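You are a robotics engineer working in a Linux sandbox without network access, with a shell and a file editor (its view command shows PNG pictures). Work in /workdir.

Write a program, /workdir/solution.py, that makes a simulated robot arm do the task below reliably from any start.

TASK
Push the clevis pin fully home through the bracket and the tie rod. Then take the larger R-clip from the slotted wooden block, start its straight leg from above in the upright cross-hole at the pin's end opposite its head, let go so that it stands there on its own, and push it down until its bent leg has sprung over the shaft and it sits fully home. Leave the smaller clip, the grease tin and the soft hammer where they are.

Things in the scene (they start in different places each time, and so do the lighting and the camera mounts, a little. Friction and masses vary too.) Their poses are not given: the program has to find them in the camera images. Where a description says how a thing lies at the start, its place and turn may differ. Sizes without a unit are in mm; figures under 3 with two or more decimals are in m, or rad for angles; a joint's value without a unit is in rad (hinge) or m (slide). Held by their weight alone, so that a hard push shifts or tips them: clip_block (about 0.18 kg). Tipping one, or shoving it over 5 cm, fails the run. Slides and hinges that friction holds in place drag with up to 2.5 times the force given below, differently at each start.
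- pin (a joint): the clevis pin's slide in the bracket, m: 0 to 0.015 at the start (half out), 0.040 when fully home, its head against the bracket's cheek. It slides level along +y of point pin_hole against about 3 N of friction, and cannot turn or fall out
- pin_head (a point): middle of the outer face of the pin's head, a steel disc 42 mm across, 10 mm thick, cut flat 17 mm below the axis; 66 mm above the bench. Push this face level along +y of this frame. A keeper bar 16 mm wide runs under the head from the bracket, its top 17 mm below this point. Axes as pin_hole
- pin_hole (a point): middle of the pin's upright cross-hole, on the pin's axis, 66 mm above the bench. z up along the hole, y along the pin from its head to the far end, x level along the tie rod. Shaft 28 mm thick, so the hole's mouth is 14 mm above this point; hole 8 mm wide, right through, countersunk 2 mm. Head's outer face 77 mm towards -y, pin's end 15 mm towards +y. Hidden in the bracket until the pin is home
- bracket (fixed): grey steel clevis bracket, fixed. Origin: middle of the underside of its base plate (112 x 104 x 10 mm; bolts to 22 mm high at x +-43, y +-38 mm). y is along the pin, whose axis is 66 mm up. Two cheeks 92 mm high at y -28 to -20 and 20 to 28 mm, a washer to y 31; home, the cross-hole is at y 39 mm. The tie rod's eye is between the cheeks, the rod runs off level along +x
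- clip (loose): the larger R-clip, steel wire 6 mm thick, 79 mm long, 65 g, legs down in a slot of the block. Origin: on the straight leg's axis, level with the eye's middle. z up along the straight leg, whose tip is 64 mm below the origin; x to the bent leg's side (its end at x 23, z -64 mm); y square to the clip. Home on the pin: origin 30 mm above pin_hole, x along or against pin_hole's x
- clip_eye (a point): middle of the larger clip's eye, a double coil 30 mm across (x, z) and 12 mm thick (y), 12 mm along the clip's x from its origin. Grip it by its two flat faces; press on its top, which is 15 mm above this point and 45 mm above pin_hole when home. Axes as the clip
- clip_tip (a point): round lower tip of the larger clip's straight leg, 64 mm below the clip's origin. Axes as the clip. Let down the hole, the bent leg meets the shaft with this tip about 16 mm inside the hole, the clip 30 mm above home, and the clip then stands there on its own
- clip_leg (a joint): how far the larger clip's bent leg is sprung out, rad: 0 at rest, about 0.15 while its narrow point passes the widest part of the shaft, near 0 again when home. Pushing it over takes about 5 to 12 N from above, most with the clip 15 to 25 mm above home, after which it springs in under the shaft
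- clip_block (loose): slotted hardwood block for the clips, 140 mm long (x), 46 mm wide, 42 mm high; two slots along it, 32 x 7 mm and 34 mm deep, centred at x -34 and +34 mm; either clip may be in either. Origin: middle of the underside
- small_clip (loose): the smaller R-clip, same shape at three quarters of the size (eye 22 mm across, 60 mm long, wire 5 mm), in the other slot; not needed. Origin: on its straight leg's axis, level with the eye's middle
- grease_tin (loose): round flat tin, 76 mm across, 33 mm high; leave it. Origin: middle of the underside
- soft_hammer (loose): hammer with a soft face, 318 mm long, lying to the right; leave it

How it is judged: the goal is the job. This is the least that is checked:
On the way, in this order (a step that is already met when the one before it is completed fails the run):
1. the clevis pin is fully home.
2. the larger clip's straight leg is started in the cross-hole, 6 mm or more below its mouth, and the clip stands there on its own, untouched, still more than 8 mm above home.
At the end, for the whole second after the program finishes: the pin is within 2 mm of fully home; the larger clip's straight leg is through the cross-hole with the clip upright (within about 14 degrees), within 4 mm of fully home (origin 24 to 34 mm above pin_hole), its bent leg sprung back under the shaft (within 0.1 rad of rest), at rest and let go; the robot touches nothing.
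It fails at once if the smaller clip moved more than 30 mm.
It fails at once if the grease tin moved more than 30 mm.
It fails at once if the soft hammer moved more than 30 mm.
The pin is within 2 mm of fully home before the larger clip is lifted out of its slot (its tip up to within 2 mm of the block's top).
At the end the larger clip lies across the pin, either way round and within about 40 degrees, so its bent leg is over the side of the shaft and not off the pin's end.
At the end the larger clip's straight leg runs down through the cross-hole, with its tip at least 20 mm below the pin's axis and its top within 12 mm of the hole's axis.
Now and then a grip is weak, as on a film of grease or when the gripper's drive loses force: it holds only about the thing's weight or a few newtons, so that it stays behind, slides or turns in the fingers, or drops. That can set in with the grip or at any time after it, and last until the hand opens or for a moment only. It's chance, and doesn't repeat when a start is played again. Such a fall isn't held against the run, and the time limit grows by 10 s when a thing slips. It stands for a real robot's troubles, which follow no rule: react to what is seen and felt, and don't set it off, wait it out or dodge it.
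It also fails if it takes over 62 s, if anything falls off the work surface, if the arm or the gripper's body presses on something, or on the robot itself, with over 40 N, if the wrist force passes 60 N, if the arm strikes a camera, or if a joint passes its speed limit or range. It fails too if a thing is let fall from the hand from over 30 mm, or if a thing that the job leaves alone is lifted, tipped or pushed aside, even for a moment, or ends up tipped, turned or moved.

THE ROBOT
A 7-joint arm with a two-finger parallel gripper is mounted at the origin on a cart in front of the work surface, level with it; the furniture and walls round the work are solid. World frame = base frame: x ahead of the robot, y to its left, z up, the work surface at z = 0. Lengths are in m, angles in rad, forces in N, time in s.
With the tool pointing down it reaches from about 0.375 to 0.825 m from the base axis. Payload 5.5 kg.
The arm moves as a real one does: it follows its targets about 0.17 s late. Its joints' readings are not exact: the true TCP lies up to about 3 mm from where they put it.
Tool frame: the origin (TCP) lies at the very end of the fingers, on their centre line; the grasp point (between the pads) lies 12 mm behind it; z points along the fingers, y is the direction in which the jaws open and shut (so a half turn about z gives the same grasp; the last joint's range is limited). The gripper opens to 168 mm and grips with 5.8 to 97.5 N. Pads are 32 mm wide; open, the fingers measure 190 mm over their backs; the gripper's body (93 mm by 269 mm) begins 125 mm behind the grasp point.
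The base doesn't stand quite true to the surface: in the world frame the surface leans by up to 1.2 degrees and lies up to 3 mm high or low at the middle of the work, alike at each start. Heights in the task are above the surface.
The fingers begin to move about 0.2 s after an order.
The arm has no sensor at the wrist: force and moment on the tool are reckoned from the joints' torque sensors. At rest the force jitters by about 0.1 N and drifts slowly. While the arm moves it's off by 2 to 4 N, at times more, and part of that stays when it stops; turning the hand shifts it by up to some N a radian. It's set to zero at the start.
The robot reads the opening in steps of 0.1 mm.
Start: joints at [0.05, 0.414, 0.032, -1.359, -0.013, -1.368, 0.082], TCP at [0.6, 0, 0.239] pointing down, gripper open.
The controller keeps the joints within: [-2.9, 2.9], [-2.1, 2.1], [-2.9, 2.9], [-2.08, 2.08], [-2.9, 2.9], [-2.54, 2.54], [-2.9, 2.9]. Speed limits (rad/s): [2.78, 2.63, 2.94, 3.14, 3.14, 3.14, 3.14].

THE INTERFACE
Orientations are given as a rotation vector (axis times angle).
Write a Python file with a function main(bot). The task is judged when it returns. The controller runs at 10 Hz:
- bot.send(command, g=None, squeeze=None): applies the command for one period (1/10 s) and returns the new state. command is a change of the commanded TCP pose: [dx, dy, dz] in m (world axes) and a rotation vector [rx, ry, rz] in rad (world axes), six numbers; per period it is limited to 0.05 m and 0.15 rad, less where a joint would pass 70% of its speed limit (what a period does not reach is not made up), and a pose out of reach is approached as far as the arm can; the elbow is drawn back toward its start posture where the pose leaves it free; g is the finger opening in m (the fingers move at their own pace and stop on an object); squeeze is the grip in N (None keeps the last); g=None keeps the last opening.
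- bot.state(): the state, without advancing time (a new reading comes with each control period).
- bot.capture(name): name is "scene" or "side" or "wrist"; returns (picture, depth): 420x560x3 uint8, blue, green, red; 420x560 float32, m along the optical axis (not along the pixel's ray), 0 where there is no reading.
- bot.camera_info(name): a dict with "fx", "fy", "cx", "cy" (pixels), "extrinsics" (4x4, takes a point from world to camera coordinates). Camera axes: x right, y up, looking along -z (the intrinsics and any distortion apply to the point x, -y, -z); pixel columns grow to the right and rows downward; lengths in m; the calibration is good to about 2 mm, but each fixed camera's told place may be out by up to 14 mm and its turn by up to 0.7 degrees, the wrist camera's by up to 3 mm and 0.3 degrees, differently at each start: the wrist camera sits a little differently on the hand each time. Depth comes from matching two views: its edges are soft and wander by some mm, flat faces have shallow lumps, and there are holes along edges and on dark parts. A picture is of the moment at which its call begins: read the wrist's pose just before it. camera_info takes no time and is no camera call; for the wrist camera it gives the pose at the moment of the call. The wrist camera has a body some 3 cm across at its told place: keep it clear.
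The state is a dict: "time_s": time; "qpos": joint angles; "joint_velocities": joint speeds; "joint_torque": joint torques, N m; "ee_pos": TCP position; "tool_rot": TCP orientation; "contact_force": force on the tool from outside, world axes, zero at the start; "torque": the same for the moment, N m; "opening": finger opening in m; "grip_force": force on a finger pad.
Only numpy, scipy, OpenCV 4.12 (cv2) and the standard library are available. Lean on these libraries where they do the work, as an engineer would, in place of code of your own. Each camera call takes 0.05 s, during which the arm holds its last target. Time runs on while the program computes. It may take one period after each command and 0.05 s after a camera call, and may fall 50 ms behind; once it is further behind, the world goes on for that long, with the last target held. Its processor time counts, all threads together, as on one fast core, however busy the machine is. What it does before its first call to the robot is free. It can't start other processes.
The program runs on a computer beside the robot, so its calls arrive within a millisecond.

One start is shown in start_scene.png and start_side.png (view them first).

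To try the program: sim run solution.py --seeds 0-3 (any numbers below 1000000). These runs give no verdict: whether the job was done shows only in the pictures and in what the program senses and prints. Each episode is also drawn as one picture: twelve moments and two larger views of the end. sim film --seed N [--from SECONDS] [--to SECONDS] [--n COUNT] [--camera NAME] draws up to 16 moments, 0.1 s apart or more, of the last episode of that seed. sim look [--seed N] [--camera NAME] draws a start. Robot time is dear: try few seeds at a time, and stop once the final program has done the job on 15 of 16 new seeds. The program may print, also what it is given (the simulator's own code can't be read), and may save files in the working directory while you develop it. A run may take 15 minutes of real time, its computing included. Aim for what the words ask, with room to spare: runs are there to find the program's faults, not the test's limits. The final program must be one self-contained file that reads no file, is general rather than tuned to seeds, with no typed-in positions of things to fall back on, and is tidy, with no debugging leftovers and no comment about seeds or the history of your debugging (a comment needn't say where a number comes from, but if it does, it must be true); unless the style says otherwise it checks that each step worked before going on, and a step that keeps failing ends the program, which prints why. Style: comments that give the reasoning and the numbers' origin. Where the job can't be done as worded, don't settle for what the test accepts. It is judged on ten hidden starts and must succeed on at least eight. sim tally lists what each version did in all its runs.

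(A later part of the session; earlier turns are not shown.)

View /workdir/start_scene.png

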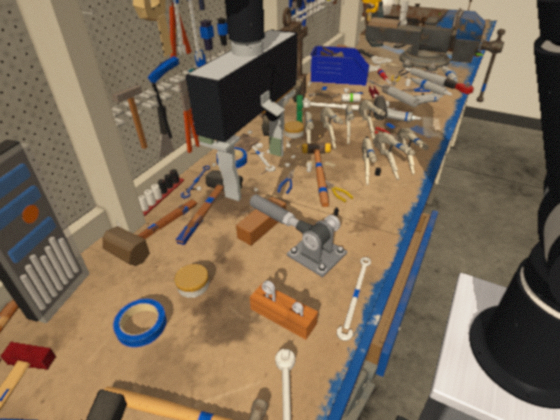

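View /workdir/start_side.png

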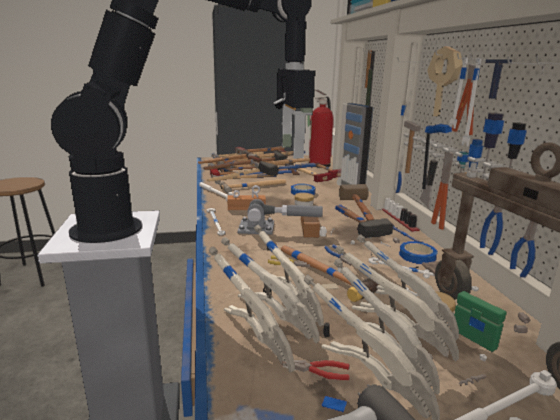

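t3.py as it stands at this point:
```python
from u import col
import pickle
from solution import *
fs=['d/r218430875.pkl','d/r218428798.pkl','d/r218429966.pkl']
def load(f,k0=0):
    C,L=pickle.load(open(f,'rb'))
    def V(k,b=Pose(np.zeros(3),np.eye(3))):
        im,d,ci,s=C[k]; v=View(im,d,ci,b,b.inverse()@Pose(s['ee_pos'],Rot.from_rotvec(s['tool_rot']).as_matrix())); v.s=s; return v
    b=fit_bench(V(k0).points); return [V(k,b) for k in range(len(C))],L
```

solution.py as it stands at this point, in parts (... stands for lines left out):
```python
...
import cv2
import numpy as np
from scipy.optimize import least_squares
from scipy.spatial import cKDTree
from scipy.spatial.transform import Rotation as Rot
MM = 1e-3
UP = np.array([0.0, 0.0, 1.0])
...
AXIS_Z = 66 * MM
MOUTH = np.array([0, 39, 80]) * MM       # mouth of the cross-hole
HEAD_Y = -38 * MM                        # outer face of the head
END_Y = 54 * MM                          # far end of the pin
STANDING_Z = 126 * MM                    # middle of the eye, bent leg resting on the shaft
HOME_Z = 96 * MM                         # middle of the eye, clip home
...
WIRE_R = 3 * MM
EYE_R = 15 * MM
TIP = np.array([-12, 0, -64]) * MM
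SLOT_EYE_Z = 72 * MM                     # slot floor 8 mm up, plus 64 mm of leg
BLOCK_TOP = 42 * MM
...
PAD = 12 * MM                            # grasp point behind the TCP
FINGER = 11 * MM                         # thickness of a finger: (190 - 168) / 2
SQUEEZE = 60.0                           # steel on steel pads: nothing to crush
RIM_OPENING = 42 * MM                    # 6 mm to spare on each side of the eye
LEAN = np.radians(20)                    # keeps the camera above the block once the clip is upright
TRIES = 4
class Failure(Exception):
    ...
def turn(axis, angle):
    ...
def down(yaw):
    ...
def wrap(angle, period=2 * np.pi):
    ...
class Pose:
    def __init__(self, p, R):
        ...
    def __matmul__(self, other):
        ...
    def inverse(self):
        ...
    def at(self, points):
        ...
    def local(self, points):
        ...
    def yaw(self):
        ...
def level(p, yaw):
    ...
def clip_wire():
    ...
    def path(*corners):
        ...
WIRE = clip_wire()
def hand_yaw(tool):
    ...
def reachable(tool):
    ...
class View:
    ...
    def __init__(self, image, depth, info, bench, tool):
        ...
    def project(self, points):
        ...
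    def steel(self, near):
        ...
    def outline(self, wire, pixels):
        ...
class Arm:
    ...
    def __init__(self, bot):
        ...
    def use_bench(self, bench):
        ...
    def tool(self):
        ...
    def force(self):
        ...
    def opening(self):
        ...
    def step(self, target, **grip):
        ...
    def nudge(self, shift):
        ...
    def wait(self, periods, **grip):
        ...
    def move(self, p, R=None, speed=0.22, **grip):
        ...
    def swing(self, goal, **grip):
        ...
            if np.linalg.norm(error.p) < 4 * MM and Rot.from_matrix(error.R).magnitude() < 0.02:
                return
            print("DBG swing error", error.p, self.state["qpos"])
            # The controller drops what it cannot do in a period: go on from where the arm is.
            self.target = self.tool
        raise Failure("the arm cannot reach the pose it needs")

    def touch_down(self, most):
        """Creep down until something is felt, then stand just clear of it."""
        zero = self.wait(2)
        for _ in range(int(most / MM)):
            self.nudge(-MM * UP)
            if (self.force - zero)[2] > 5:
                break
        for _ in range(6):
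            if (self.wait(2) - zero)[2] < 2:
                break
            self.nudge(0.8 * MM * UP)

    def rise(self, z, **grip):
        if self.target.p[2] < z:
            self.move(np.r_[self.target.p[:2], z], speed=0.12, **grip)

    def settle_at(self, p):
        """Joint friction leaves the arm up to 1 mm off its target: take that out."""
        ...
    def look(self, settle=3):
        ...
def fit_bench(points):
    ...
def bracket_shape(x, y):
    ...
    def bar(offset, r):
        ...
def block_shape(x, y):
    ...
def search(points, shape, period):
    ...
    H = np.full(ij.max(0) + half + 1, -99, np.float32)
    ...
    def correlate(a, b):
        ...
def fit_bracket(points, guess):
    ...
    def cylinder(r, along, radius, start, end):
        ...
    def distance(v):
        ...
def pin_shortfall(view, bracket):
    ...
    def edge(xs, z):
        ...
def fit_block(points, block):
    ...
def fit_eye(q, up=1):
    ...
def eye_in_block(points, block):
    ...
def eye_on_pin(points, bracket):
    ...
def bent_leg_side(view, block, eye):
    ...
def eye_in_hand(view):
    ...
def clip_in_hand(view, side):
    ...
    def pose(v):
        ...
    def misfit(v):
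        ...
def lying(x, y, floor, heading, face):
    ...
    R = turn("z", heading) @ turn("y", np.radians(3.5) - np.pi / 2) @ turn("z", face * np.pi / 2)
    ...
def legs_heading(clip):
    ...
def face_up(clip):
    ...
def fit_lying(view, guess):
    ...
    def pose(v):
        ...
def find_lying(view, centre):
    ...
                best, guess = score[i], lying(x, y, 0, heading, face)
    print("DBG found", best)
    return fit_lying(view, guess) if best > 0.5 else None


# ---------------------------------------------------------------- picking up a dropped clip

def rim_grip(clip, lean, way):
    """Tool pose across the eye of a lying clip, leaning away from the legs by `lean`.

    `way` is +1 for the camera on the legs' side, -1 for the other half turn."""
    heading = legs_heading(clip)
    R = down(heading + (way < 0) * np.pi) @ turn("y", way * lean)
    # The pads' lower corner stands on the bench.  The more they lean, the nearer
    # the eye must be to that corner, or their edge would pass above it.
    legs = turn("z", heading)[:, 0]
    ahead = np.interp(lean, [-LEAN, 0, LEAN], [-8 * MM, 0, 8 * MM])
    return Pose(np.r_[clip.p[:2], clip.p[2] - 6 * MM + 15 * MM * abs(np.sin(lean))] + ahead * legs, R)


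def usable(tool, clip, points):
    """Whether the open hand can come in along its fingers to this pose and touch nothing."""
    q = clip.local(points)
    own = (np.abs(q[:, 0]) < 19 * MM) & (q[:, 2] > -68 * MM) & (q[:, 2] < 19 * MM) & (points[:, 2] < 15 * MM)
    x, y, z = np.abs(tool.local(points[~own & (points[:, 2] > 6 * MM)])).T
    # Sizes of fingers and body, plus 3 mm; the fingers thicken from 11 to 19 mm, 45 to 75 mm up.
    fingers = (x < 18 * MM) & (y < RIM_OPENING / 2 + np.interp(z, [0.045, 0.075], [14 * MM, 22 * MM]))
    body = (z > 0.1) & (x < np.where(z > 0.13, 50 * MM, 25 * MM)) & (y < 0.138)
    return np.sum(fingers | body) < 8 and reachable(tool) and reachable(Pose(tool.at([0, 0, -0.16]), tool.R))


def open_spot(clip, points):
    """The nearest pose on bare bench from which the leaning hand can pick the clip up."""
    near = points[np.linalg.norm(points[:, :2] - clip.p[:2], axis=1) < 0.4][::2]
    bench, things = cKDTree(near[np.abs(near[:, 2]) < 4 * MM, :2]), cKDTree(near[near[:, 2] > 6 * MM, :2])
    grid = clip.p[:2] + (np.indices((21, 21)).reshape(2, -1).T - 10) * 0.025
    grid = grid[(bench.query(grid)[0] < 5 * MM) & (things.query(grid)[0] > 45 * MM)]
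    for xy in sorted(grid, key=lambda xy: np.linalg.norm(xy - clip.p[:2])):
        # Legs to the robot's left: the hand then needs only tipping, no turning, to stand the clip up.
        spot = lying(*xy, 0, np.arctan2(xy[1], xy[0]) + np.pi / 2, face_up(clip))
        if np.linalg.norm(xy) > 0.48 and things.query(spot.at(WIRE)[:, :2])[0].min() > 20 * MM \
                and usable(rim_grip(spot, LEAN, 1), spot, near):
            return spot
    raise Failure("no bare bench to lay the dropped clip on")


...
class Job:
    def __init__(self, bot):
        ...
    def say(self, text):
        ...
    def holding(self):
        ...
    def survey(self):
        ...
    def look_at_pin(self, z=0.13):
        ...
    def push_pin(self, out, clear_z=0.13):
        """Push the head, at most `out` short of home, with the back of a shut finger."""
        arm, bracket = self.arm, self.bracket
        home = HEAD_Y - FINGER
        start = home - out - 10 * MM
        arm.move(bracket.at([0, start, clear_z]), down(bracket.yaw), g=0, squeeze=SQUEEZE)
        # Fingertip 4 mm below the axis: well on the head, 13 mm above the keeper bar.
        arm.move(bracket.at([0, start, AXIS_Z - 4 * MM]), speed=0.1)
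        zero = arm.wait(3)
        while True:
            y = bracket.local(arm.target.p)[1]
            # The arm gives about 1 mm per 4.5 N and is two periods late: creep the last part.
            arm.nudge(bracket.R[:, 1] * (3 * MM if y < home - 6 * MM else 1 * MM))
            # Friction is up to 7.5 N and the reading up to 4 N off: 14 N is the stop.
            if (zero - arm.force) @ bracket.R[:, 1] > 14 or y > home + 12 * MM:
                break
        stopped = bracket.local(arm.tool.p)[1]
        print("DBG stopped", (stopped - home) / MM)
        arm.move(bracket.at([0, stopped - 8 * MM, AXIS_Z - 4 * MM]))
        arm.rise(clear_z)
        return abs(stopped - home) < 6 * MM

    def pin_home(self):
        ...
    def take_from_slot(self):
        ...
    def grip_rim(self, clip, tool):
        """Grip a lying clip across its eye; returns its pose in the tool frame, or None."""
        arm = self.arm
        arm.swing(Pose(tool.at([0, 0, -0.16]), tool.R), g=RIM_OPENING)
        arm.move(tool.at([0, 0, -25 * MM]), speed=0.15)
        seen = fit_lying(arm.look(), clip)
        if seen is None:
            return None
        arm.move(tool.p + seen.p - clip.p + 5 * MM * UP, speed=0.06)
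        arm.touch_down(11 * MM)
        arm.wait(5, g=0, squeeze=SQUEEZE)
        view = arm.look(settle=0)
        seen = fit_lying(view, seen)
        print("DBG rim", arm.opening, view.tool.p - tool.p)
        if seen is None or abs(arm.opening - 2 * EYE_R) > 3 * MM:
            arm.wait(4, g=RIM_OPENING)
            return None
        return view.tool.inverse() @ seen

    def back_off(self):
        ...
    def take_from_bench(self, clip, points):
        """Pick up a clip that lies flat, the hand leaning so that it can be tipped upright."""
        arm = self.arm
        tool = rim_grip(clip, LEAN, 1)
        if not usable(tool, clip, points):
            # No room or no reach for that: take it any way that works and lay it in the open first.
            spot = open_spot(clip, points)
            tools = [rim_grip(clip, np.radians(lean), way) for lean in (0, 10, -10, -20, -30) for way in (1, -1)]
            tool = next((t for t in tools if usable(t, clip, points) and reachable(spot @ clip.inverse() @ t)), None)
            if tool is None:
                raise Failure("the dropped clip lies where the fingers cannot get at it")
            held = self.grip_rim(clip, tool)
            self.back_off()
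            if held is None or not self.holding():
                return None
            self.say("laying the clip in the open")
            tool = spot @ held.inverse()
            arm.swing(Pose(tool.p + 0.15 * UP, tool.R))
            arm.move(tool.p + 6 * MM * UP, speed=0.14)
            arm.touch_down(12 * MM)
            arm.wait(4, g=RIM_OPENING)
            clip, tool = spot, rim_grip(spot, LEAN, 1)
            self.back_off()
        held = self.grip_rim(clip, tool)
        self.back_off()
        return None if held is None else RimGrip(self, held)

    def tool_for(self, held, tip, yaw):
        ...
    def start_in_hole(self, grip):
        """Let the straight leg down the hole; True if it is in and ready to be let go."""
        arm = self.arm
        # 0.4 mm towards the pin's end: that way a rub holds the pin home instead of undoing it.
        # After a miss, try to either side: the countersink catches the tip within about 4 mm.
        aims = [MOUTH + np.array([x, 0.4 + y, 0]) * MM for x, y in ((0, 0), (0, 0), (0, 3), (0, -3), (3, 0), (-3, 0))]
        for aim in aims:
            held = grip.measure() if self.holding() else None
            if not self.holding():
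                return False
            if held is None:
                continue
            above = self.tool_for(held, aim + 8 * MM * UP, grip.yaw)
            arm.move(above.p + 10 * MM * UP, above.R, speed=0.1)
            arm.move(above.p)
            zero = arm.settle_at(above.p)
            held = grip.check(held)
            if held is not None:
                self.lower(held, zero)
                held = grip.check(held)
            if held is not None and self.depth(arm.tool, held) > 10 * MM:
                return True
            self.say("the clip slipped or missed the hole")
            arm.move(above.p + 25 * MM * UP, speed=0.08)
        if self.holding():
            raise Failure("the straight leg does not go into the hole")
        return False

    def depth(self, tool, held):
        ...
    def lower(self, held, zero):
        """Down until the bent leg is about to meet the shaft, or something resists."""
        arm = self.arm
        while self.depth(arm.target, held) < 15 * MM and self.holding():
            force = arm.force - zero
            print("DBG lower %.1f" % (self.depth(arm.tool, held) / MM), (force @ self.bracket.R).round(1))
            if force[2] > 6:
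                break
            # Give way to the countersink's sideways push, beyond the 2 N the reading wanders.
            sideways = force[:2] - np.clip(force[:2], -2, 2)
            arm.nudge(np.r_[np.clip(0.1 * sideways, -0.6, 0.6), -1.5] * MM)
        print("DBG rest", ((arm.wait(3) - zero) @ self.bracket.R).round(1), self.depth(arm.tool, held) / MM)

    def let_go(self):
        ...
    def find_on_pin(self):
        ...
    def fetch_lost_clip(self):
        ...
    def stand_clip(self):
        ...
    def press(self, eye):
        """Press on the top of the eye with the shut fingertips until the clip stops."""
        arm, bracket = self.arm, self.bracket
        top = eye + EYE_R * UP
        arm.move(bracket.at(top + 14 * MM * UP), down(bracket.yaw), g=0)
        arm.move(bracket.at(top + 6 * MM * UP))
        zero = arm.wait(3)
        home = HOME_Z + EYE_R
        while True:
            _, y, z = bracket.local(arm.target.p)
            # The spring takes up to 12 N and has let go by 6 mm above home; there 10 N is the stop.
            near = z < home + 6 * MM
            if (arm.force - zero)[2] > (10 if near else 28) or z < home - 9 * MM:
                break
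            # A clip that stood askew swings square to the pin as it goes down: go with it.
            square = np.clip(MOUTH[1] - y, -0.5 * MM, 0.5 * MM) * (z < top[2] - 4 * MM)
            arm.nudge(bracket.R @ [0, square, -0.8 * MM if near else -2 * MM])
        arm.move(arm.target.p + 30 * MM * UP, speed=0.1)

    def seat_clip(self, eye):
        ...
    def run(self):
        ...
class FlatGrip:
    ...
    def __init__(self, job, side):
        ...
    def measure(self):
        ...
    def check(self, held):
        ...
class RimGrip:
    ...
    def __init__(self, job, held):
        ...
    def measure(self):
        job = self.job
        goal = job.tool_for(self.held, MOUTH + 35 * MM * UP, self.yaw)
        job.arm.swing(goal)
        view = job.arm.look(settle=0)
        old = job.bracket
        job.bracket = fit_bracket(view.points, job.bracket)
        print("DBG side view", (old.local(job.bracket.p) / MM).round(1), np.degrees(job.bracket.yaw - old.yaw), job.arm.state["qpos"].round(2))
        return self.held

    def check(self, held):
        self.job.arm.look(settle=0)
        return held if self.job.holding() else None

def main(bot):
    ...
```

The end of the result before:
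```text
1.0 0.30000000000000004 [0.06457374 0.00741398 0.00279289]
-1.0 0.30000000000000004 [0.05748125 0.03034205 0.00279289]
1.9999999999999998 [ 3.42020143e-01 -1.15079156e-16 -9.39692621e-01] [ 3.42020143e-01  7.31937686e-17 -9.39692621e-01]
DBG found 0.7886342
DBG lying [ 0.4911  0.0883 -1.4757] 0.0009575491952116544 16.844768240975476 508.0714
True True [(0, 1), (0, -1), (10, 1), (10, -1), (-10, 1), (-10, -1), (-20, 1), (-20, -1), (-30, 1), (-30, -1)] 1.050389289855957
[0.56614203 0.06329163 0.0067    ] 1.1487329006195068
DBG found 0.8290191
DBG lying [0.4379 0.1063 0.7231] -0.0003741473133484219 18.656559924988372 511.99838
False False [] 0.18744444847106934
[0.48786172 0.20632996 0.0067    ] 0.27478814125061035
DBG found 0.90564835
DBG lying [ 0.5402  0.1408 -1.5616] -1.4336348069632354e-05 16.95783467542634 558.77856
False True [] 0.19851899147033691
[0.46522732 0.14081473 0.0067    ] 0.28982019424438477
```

```bash
cd /workdir; python3 - <<'E'
s=open('solution.py').read()
s=s.replace('''def rim_grip(clip, lean, way):''','''def rim_grip(clip, lean=LEAN, way=1, along=0.0):''')
s=s.replace('''-1 for the other half turn."""''','''-1 for the other half turn;
    `along` moves the grip from the eye towards the tips."""''')
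s=s.replace("ahead = np.interp(lean,","ahead = along + np.interp(lean,")
s=s.replace("rim_grip(clip, LEAN, 1)","rim_grip(clip)").replace("rim_grip(spot, LEAN, 1)","rim_grip(spot)")
s=s.replace('''            tools = [rim_grip(clip, np.radians(lean), way) for lean in (0, 10, -10, -20, -30) for way in (1, -1)]
''','''            tools = (rim_grip(clip, np.radians(lean), way, along * MM)
                     for lean, along in ((0, 0), (0, 8), (0, 24), (-10, 0), (-10, 24), (10, 24), (-20, 0), (-20, 30))
                     for way in (1, -1))
''')
s=s.replace("if seen is None or abs(arm.opening - 2 * EYE_R) > 3 * MM:","if seen is None or not self.holding():")
s=s.replace('''    q = clip.local(points)
    own =''','''    points = points[points[:, 2] > 6 * MM]
    q = clip.local(points)
    own =''').replace("points[~own & (points[:, 2] > 6 * MM)]","points[~own]")
open('solution.py','w').write(s)
E
python3 - <<'E'
from t3 import *
for f in ['219311054','219306744']:
    V=load('d/r%s.pkl'%f)[0]; v=V[-1]
    c=find_lying(v,v.tool.p); P=np.vstack([v.points,V[0].points,V[1].points]); sp=open_spot(c,P)
    print([(l,a,w,reachable(sp@c.inverse()@rim_grip(c,np.radians(l),w,a*MM))) for l,a in ((0, 0), (0, 8), (0, 24), (-10, 0), (-10, 24), (10, 24), (-20, 0), (-20, 30)) for w in (1,-1) if usable(rim_grip(c,np.radians(l),w,a*MM),c,P)])
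E
cat > dropex.py <<'E'

_sih0=Job.start_in_hole
def _sih(self, grip):
    if hasattr(self,'dropped'): return _sih0(self,grip)
    self.dropped=1
    arm=self.arm; a=arm.target.p; b=self.bracket.at([0,.085,.15]); f=[.2,.45,.7,1.][int(self.bracket.p[0]*1e4)%4]
    print('drop at',f)
    arm.move(a+(b-a)*f,down(self.bracket.yaw)); arm.wait(2); arm.wait(5,g=.03); arm.wait(3,g=0)
    return False
Job.start_in_hole=_sih
E
cat solution.py dropex.py rec.py > dev.py; sim run dev.py --seeds 13,16
```

```text
DBG found 0.8290191
DBG lying [0.4379 0.1063 0.7231] -0.0003741473133484219 18.656559924988372 511.99838
[(0, 24, 1, np.True_), (0, 24, -1, np.True_), (-10, 24, 1, np.True_), (-20, 30, 1, np.True_)]
DBG found 0.90564835
DBG lying [ 0.5402  0.1408 -1.5616] -1.4336348069632354e-05 16.95783467542634 558.77856
[(0, 8, 1, np.True_), (0, 8, -1, np.True_), (0, 24, 1, np.True_), (0, 24, -1, np.True_), (-10, 24, 1, np.True_), (-10, 24, -1, np.True_), (10, 24, 1, np.True_), (10, 24, -1, np.True_), (-20, 30, 1, np.True_), (-20, 30, -1, np.True_)]
seed 13: ran (54.45 s, 1.7 s of it while the program computed)
  peaks (forces smoothed over 0.04 s; joint_speed as a share of its limit): {'wrist_N': 49.81, 'joint_speed': 0.55}
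  printed:
    DBG misfit 19.719603774656317 13.885794518149796
    DBG [ 0.514 -0.162 -0.   ] 6.0 [0.495 0.203 0.   ] -23.0
    DBG stopped 3.710390703287811
    DBG plate 52.7 end 54.4
      9.2 s  pin home
    DBG side {1: np.float64(0.04298748829228735), -1: np.float64(0.24566687907810647)}
     14.9 s  the clip is not in the hand, nor on the pin
     16.3 s  the clip is still in its slot
    DBG side {1: np.float64(0.047654497758349235), -1: np.float64(0.24031465749341385)}
    drop at 0.7
    DBG on pin None
     25.2 s  the clip is not in the hand, nor on the pin
    DBG found 0.8380518
    DBG lying [ 0.4898  0.0802 -1.3255] 0.0004818336875035689 11.444268553236714 345.23596
     26.6 s  the clip lies on the bench
    DBG lying [ 0.4881  0.082  -1.3254] 0.0018935654895060328 21.68849763814082 1318.1567
    DBG lying [ 0.4875  0.0817 -1.3212] 0.002015406195161995 27.23874296966851 1358.0902
    DBG rim 0.029145 [-0.00121952  0.00197203  0.00196925]
    DBG side view [1.2 3.6 0.2] -0.579224584360744 [ 0.67  0.73 -0.11 -1.95 -0.92 -1.35 -0.45]
    DBG lower -7.9 [0.1 0.  0.3]
    DBG lower -7.9 [-0.  -0.2  0.3]
    DBG lower -7.1 [-0.4  1.1  0.7]
    DBG lower -5.7 [0.4 1.4 0.8]
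    DBG lower -4.2 [1.1 1.5 0.8]
    DBG lower -2.6 [0.8 2.  1. ]
    DBG lower -1.1 [0.5 1.5 0.5]
    DBG lower 0.3 [-0.4  0.6  0. ]
    DBG lower 1.7 [-0.5 -0.8  0.5]
    DBG lower 3.1 [-0.9 -1.4  0.8]
    DBG lower 4.7 [-1.1 -0.4  1.2]
    DBG lower 6.2 [-0.9 -0.5  0.8]
    DBG lower 7.7 [-0.7 -0.7  1. ]
    DBG lower 9.2 [-0.3 -1.9  0.8]
    DBG lower 10.7 [-0.1 -1.3 -0.3]
    DBG rest [-0.5 -1.8 -0.5] 14.597765408565069
    DBG on pin [-13.1  45.6 125.9]
     47.6 s  the clip stands in the hole
    DBG on pin [-14.3  39.5  94.9]
     53.0 s  clip home
    DBG plate 53.1 end 54.9
     53.0 s  done
    d/r219708528.pkl
seed 16: stopped at 26.87 s: the force at the wrist passed 60 N (26.87 s, 1.53 s of it while the program computed)
  peaks (forces smoothed over 0.04 s; joint_speed as a share of its limit): {'wrist_N': 61.24, 'joint_speed': 0.4}
  printed:
    DBG misfit 20.92143818889603 13.556552995685173
    DBG [ 0.483 -0.208 -0.001] -5.0 [ 0.577  0.181 -0.   ] -2.0
    DBG stopped -0.8449199519043534
    DBG plate 52.6 end 54.5
      9.1 s  pin home
    DBG side {1: np.float64(0.0624379913218842), -1: np.float64(0.23385199700089077)}
    drop at 0.2
    DBG on pin None
     18.4 s  the clip is not in the hand, nor on the pin
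    DBG found 0.92407954
    DBG lying [ 0.5658  0.1301 -2.11  ] -7.386422031946394e-05 13.62812607145214 450.00186
     19.8 s  the clip lies on the bench
    DBG lying [ 0.5696  0.1316 -2.1102] -0.0006426725873572292 59.25238685982249 1098.2727
seed 13 drawn, picture: /workdir/pics/film_21_13.png
seed 16 drawn, picture: /workdir/pics/film_21_16.png
2 run
```

```bash
cd /workdir; cat > t7.py <<'E'
from t3 import *
np.set_printoptions(precision=1,suppress=True)
V,L=load('d/r219708528.pkl')
p=V[0].s['ee_pos'].copy(); on=0
for c,k,s in L:
    p+=c[:3]
    if s['ee_pos'][2]<.03 or np.linalg.norm(s['contact_force'])>20: print(round(s['time_s'],1),(p*1e3),s['ee_pos']*1e3,s['contact_force'],k,s['opening'])
ims=[]
for v in V[-8:-2]:
    z=v.tool.local(v.xyz)[...,2]; z[v.depth==0]=-1
    ims.append(np.vstack([cv2.convertScaleAbs(v.image,alpha=1.4)[100:320,170:370],col(z,-.02,.08)[100:320,170:370]]))
cv2.imwrite('v.png',cv2.resize(np.hstack(ims[1:]),None,fx=1.9,fy=1.9,interpolation=cv2.INTER_CUBIC))
E
python3 t7.py; sim film --seed 16 --from 23 --to 27 --n 8 --camera wrist
```

View /workdir/v.png

View /workdir/pics/film_21_16.png

```text
30.3 [489.6  80.6  27.7] [488.9  81.5  28.5] [ 2.1  2.5 -0.3] {} 0.04205
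30.4 [489.6  80.6  27.7] [490.   81.   28.6] [2.5 3.1 0.6] {} 0.04205
30.9 [489.7  79.6  25. ] [490.3  79.5  28.3] [ 3.1  2.8 -0.1] {} 0.04205
31.0 [489.8  77.4  19.1] [491.1  79.9  27.1] [2.5 3.3 1. ] {} 0.04205
31.1 [490.   75.2  13.2] [491.3  78.9  23.2] [2.8 3.4 1.6] {} 0.04205
31.2 [490.   74.2  10.6] [490.3  76.6  17.2] [ 3.2  2.1 -0.6] {} 0.04205
31.3 [490.   74.2  10.6] [489.4  74.5  12.4] [ 3.2  2.  -0.2] {} 0.04205
31.4 [490.   74.2  10.6] [489.6  73.4  10.7] [3.2 2.5 0.4] {} 0.04205
31.5 [490.   74.2   9.6] [489.9  73.4  10.7] [2.3 2.6 0.6] {} 0.04205
31.6 [490.   74.2   8.6] [490.2  73.8  10.7] [2.8 2.2 0.6] {} 0.04205
31.7 [490.   74.2   7.6] [490.2  74.    9.9] [3.4 2.1 0.8] {} 0.04205
31.8 [490.   74.2   6.6] [490.   74.    8.7] [3.8 2.7 0.4] {} 0.04205
31.9 [490.   74.2   5.6] [489.8  73.8   7.5] [3.4 3.  1.6] {} 0.04205
32.0 [490.   74.2   4.6] [489.8  73.8   6.4] [3.5 2.2 0.8] {} 0.04205
32.1 [490.   74.2   3.6] [489.8  73.8   5.4] [3.6 2.  1.7] {} 0.04205
32.2 [490.   74.2   2.6] [489.8  73.7   4.8] [-0.7  9.3 29. ] {} 0.04205
32.3 [490.   74.2   2.6] [489.9  73.7   4.6] [-3.8 12.3 44.9] {} 0.04205
32.4 [490.   74.2   2.6] [489.9  73.7   4.5] [-5.6 13.1 49.2] {} 0.04205
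32.5 [490.   74.2   3.4] [489.9  73.7   4.5] [-5.1 12.7 47.7] {} 0.04205
32.6 [490.   74.2   3.4] [489.9  73.7   4.6] [-2.4 10.  37.5] {} 0.04205
32.7 [490.   74.2   3.4] [489.9  73.7   4.7] [-1.2  9.5 33.2] {} 0.04205
32.8 [490.   74.2   4.2] [489.9  73.7   4.7] [-1.   9.3 32.3] {} 0.04205
32.9 [490.   74.2   4.2] [489.9  73.7   4.8] [ 0.7  7.1 24.8] {} 0.04205
33.0 [490.   74.2   4.2] [489.8  73.7   4.9] [ 2.9  6.5 18.6] {} 0.04205
33.1 [490.   74.2   5. ] [489.8  73.7   4.9] [ 3.2  6.5 17.9] {} 0.04205
33.2 [490.   74.2   5. ] [489.8  73.7   5.1] [ 4.3  5.  12.2] {} 0.04205
33.3 [490.   74.2   5. ] [489.7  73.7   5.2] [5.1 4.  7.8] {} 0.04205
33.4 [490.   74.2   5.8] [489.7  73.7   5.2] [5.8 3.7 6. ] {} 0.04205
33.5 [490.   74.2   5.8] [489.7  73.9   5.4] [4.  1.9 2.4] {} 0.04205
33.6 [490.   74.2   5.8] [490.   74.1   5.6] [3.6 2.2 0.4] {} 0.04205
33.7 [490.   74.2   5.8] [490.5  74.6   5.9] [3.  3.  0.5] {'g': 0, 'squeeze': 60.0} 0.04205
33.8 [490.   74.2   5.8] [490.8  74.7   6. ] [3.2 3.1 1.2] {'g': 0, 'squeeze': 60.0} 0.04205
33.9 [490.   74.2   5.8] [490.9  74.7   6. ] [2.8 2.8 1.3] {'g': 0, 'squeeze': 60.0} 0.02929
34.0 [490.   74.2   5.8] [490.7  74.6   6. ] [2.9 3.2 0.5] {'g': 0, 'squeeze': 60.0} 0.029145
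34.1 [490.   74.2   5.8] [490.5  74.4   6.1] [ 3.1  3.3 -0. ] {'g': 0, 'squeeze': 60.0} 0.029145
34.5 [489.8  75.3   8.7] [490.3  74.2   6.3] [ 2.4  3.8 -0.4] {} 0.029145
34.6 [489.   78.1  16.9] [489.1  73.9   6.8] [ 3.   2.7 -1. ] {} 0.029145
34.7 [487.9  82.4  29.3] [487.6  74.8  11.1] [ 2.   3.2 -3.5] {} 0.029145
34.8 [486.5  87.8  44.8] [487.3  78.   21.6] [ 1.8  2.2 -2.9] {} 0.029145
picture: /workdir/pics/part_0_16.png
```

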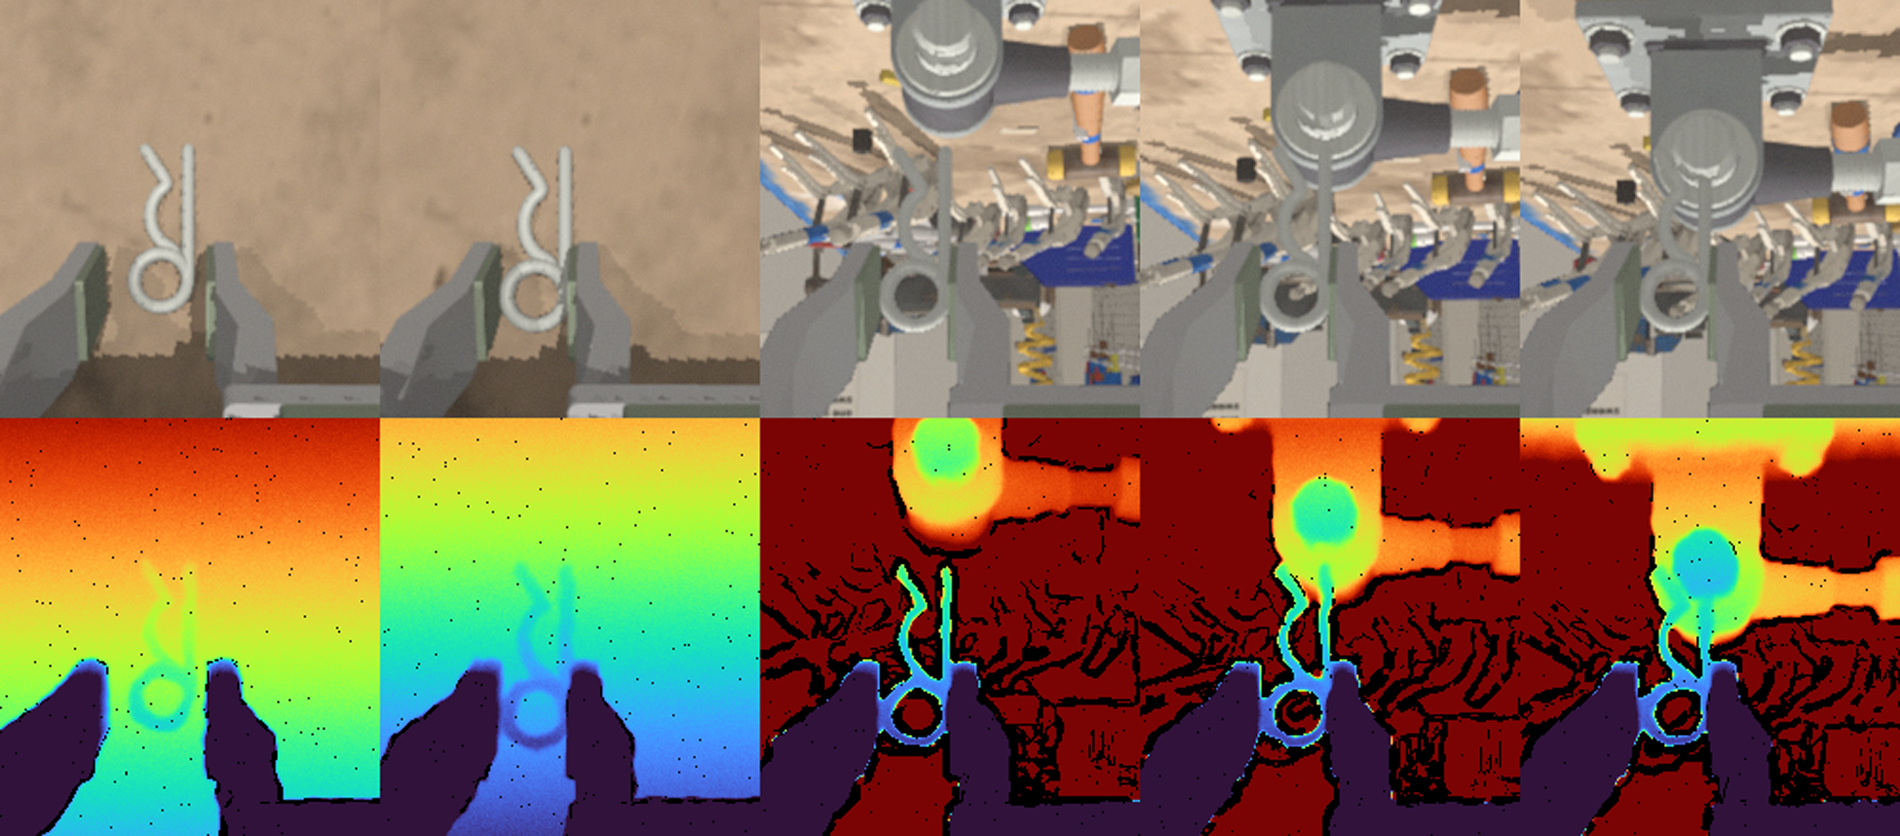

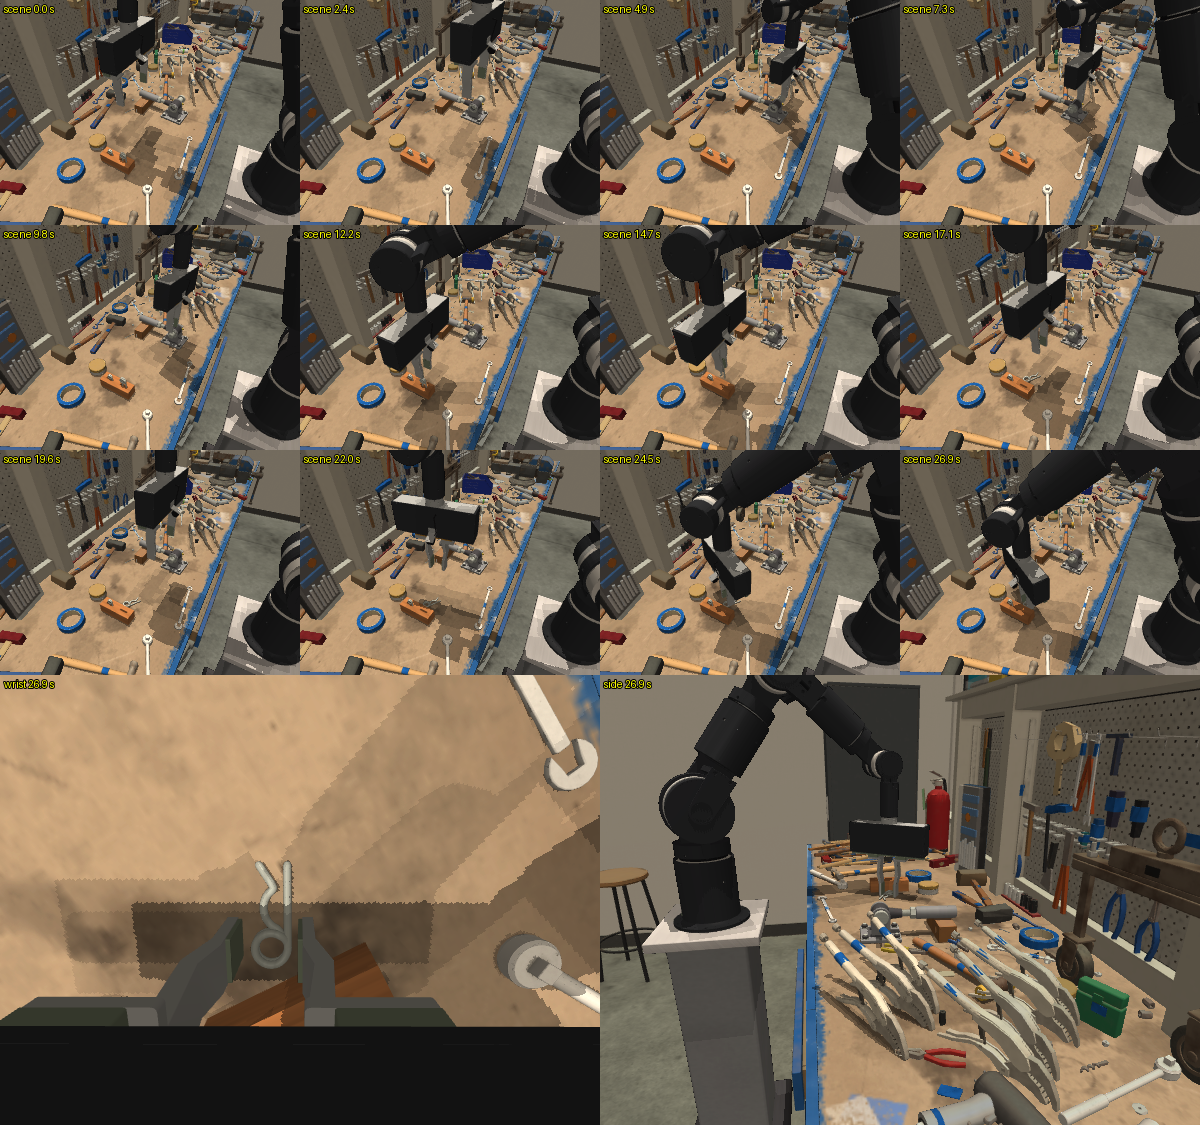

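```bash
cd /workdir; python3 - <<'E'
s=open('solution.py').read()
a=s.index("    def touch_down"); b=s.index("    def rise(self")
s=s[:a]+'''    def touch_down(self, most):
        """Creep down until something is felt, then stand just clear of it.

        Against the bench the arm's lag costs some 50 N per mm a period, hence the small steps."""
        zero = self.wait(3)
        for _ in range(int(most / (0.4 * MM))):
            self.nudge(-0.4 * MM * UP)
            if (self.force - zero)[2] > 4:
                return self.nudge((self.tool.p[2] - self.target.p[2] + 0.5 * MM) * UP)

'''+s[b:]
s=s.replace('''        arm.move(tool.p + seen.p - clip.p + 5 * MM * UP, speed=0.06)
        arm.touch_down(11 * MM)''','''        arm.move(tool.p + seen.p - clip.p + 4 * MM * UP, speed=0.06)
        arm.touch_down(9 * MM)''')
s=s.replace('''            arm.move(tool.p + 6 * MM * UP, speed=0.14)
            arm.touch_down(12 * MM)
            arm.wait(4, g=RIM_OPENING)''','''            arm.move(tool.p + 7 * MM * UP, speed=0.14)
            arm.touch_down(3 * MM)
            arm.wait(4, g=RIM_OPENING)''')
s=s.replace('''            if force[2] > 6:
                break
''','''            if force[2] > 6:
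                return arm.nudge((arm.tool.p[2] - arm.target.p[2]) * UP)
''')
s=s.replace('''            arm.nudge(np.r_[np.clip(0.1 * sideways, -0.6, 0.6), -1.5] * MM)
        print("DBG rest", ((arm.wait(3) - zero) @ self.bracket.R).round(1), self.depth(arm.tool, held) / MM)
''','''            # Slowly round the mouth, where a miss would meet solid steel.
            pace = 0.6 if -4 * MM < self.depth(arm.target, held) < 6 * MM else 1.3
            arm.nudge(np.r_[np.clip(0.1 * sideways, -0.6, 0.6), -pace] * MM)
''')
s=s.replace('''            print("DBG lower %.1f" % (self.depth(arm.tool, held) / MM), (force @ self.bracket.R).round(1))
''','')
s=s.replace('''                self.lower(held, zero)
''','''                self.lower(held, zero)
                print("DBG rest", ((arm.wait(3) - zero) @ self.bracket.R).round(1), self.depth(arm.tool, held) / MM)
''')
s=s.replace("(10 if near else 28)","(10 if near else 18)").replace("-0.8 * MM if near else -2 * MM","-0.8 * MM if near else -1.1 * MM").replace("np.clip(MOUTH[1] - y, -0.5 * MM, 0.5 * MM)","np.clip(MOUTH[1] - y, -0.3 * MM, 0.3 * MM)")
s=s.replace("arm.move(bracket.at(top + 6 * MM * UP))","arm.move(bracket.at(top + 5 * MM * UP))")
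s=s.replace("abs(stopped - home) < 6 * MM","abs(stopped - home) < 8 * MM")
s=s.replace("# A clip that stood askew swings square to the pin as it goes down: go with it.","# A clip that stood leaning along the pin comes upright as it goes down: go with it.")
s=s.replace('''        return self.held

    def check(self, held):
        self.job.arm.look(settle=0)
        return held if self.job.holding() else None
''','''        return self.check(self.held)

    def check(self, held):
        """The clip faces the camera: its wire must still be at the depth where it was gripped."""
        view = self.job.arm.look(settle=0)
        wire = (view.tool @ held).at(WIRE)
        u, v = np.rint(view.project(wire)).astype(int).T
        error = view.depth[v, u] - (view.camera.local(wire)[:, 2] - WIRE_R)
        print("DBG rim check", np.mean(np.abs(error) < 5 * MM), np.percentile(error, [10, 30, 50, 70, 90]).round(4))
        return held if self.job.holding() and np.mean(np.abs(error) < 5 * MM) > 0.5 else None
''')
open('solution.py','w').write(s)
E
cat solution.py dropex.py rec.py > dev.py; sim run dev.py --seeds 15,16 | grep -v -e plate -e misfit
```

```text
seed 15: ran (64.15 s, 2.45 s of it while the program computed)
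  peaks (forces smoothed over 0.04 s; joint_speed as a share of its limit): {'wrist_N': 20.53, 'joint_speed': 0.42}
  printed:
    DBG [ 0.463  0.023 -0.   ] -16.0 [ 0.596  0.143 -0.   ] -9.0
    DBG stopped -3.203811958814202
      7.8 s  pin home
    DBG side {1: np.float64(0.08927395594146312), -1: np.float64(0.2598696919461365)}
     13.3 s  the clip is not in the hand, nor on the pin
     14.5 s  the clip is still in its slot
    DBG side {1: np.float64(0.07399605146211631), -1: np.float64(0.2681600194999718)}
    drop at 1.0
    DBG on pin None
     23.0 s  the clip is not in the hand, nor on the pin
    DBG found 0.7833259
    DBG lying [0.4829 0.0885 1.3364] 0.00018802790960442683 33.70126454892629 287.3552
     24.0 s  the clip lies on the bench
    DBG lying [0.4809 0.0844 1.3381] 0.0009992277844615427 42.3261979722358 1276.9586
    DBG lying [0.4787 0.0856 1.3024] 0.0011095096897653228 180.59468057064745 1564.5042
    DBG rim 0.02929 [-0.00061984 -0.00392897  0.00041723]
     32.9 s  laying the clip in the open
    DBG lying [0.483  0.1885 1.9464] 0.0003981358210999597 42.946881879993214 1009.7162
    DBG lying [0.4797 0.1881 1.8984] 0.0005412809456473155 45.98739598574298 1126.8712
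    DBG rim 0.029145 [ 4.31955682e-04  2.35437373e-05 -8.90977163e-04]
    DBG side view [-3.3 -0.7  1.6] -1.2044850821761255 [ 0.74  1.04 -0.12 -1.2  -0.52 -1.87 -0.61]
    DBG rim check 0.7962962962962963 [-0.0059 -0.0008  0.0005  0.0012  0.0036]
    DBG rim check 0.7716049382716049 [-0.0065 -0.001   0.0003  0.0009  0.0024]
    DBG rest [ 0.2 -0.9  0.3] 14.626203894165052
    DBG rim check 0.7962962962962963 [-0.0073 -0.0022  0.0001  0.0008  0.0014]
    DBG on pin [ 13.8  41.7 125.4]
     55.9 s  the clip stands in the hole
    DBG on pin [15.5 38.9 95. ]
     62.7 s  clip home
     62.7 s  done
    d/r219904220.pkl
seed 16: stopped at 62.00 s: out of time (62.0 s, 2.74 s of it while the program computed)
  peaks (forces smoothed over 0.04 s; joint_speed as a share of its limit): {'wrist_N': 32.81, 'joint_speed': 0.43}
  printed:
    DBG [ 0.483 -0.207 -0.001] -5.0 [ 0.577  0.18  -0.   ] -1.0
    DBG stopped -1.059690959800047
      9.1 s  pin home
    DBG side {1: np.float64(0.060279245582216284), -1: np.float64(0.23616959638285526)}
    drop at 0.2
    DBG on pin None
     18.4 s  the clip is not in the hand, nor on the pin
    DBG found 0.84832
    DBG lying [ 0.5368  0.1396 -1.6161] -1.709508661429382e-05 12.741384020748857 439.7245
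     19.8 s  the clip lies on the bench
    DBG lying [ 0.5398  0.1417 -1.6161] -0.0006182324079445078 56.18605403195522 1148.2727
    DBG lying [ 0.5413  0.1412 -1.6395] -0.0007227297355846818 59.364455052401055 1375.4843
    DBG rim 0.029435 [ 0.00390056  0.00170905 -0.00380533]
     29.4 s  laying the clip in the open
    DBG lying [0.4627 0.1377 1.8399] -0.0013579208772242501 43.80595096220112 1045.0693
    DBG lying [0.4623 0.1377 1.8394] -0.00147659725255872 44.00579763199987 1120.9744
    DBG rim 0.029145 [ 0.00126364 -0.00194911 -0.00431437]
    DBG side view [1.7 3.3 0.5] -0.7499449293615176 [ 0.68  0.82 -0.3  -1.82 -0.76 -1.32 -0.6 ]
    DBG rim check 0.7962962962962963 [-0.0066 -0.001   0.0004  0.0012  0.0025]
    DBG rim check 0.8024691358024691 [-0.0069 -0.0012  0.0005  0.0013  0.0027]
    DBG rest [ 1.  -1.1 -0.5] 14.470962760352993
    DBG rim check 0.7592592592592593 [-0.0096 -0.0026  0.0004  0.0011  0.0021]
    DBG on pin [-11.9  43.5 125.1]
     56.5 s  the clip stands in the hole
seed 15 drawn, picture: /workdir/pics/film_23_15.png
seed 16 drawn, picture: /workdir/pics/film_23_16.png
2 run
```

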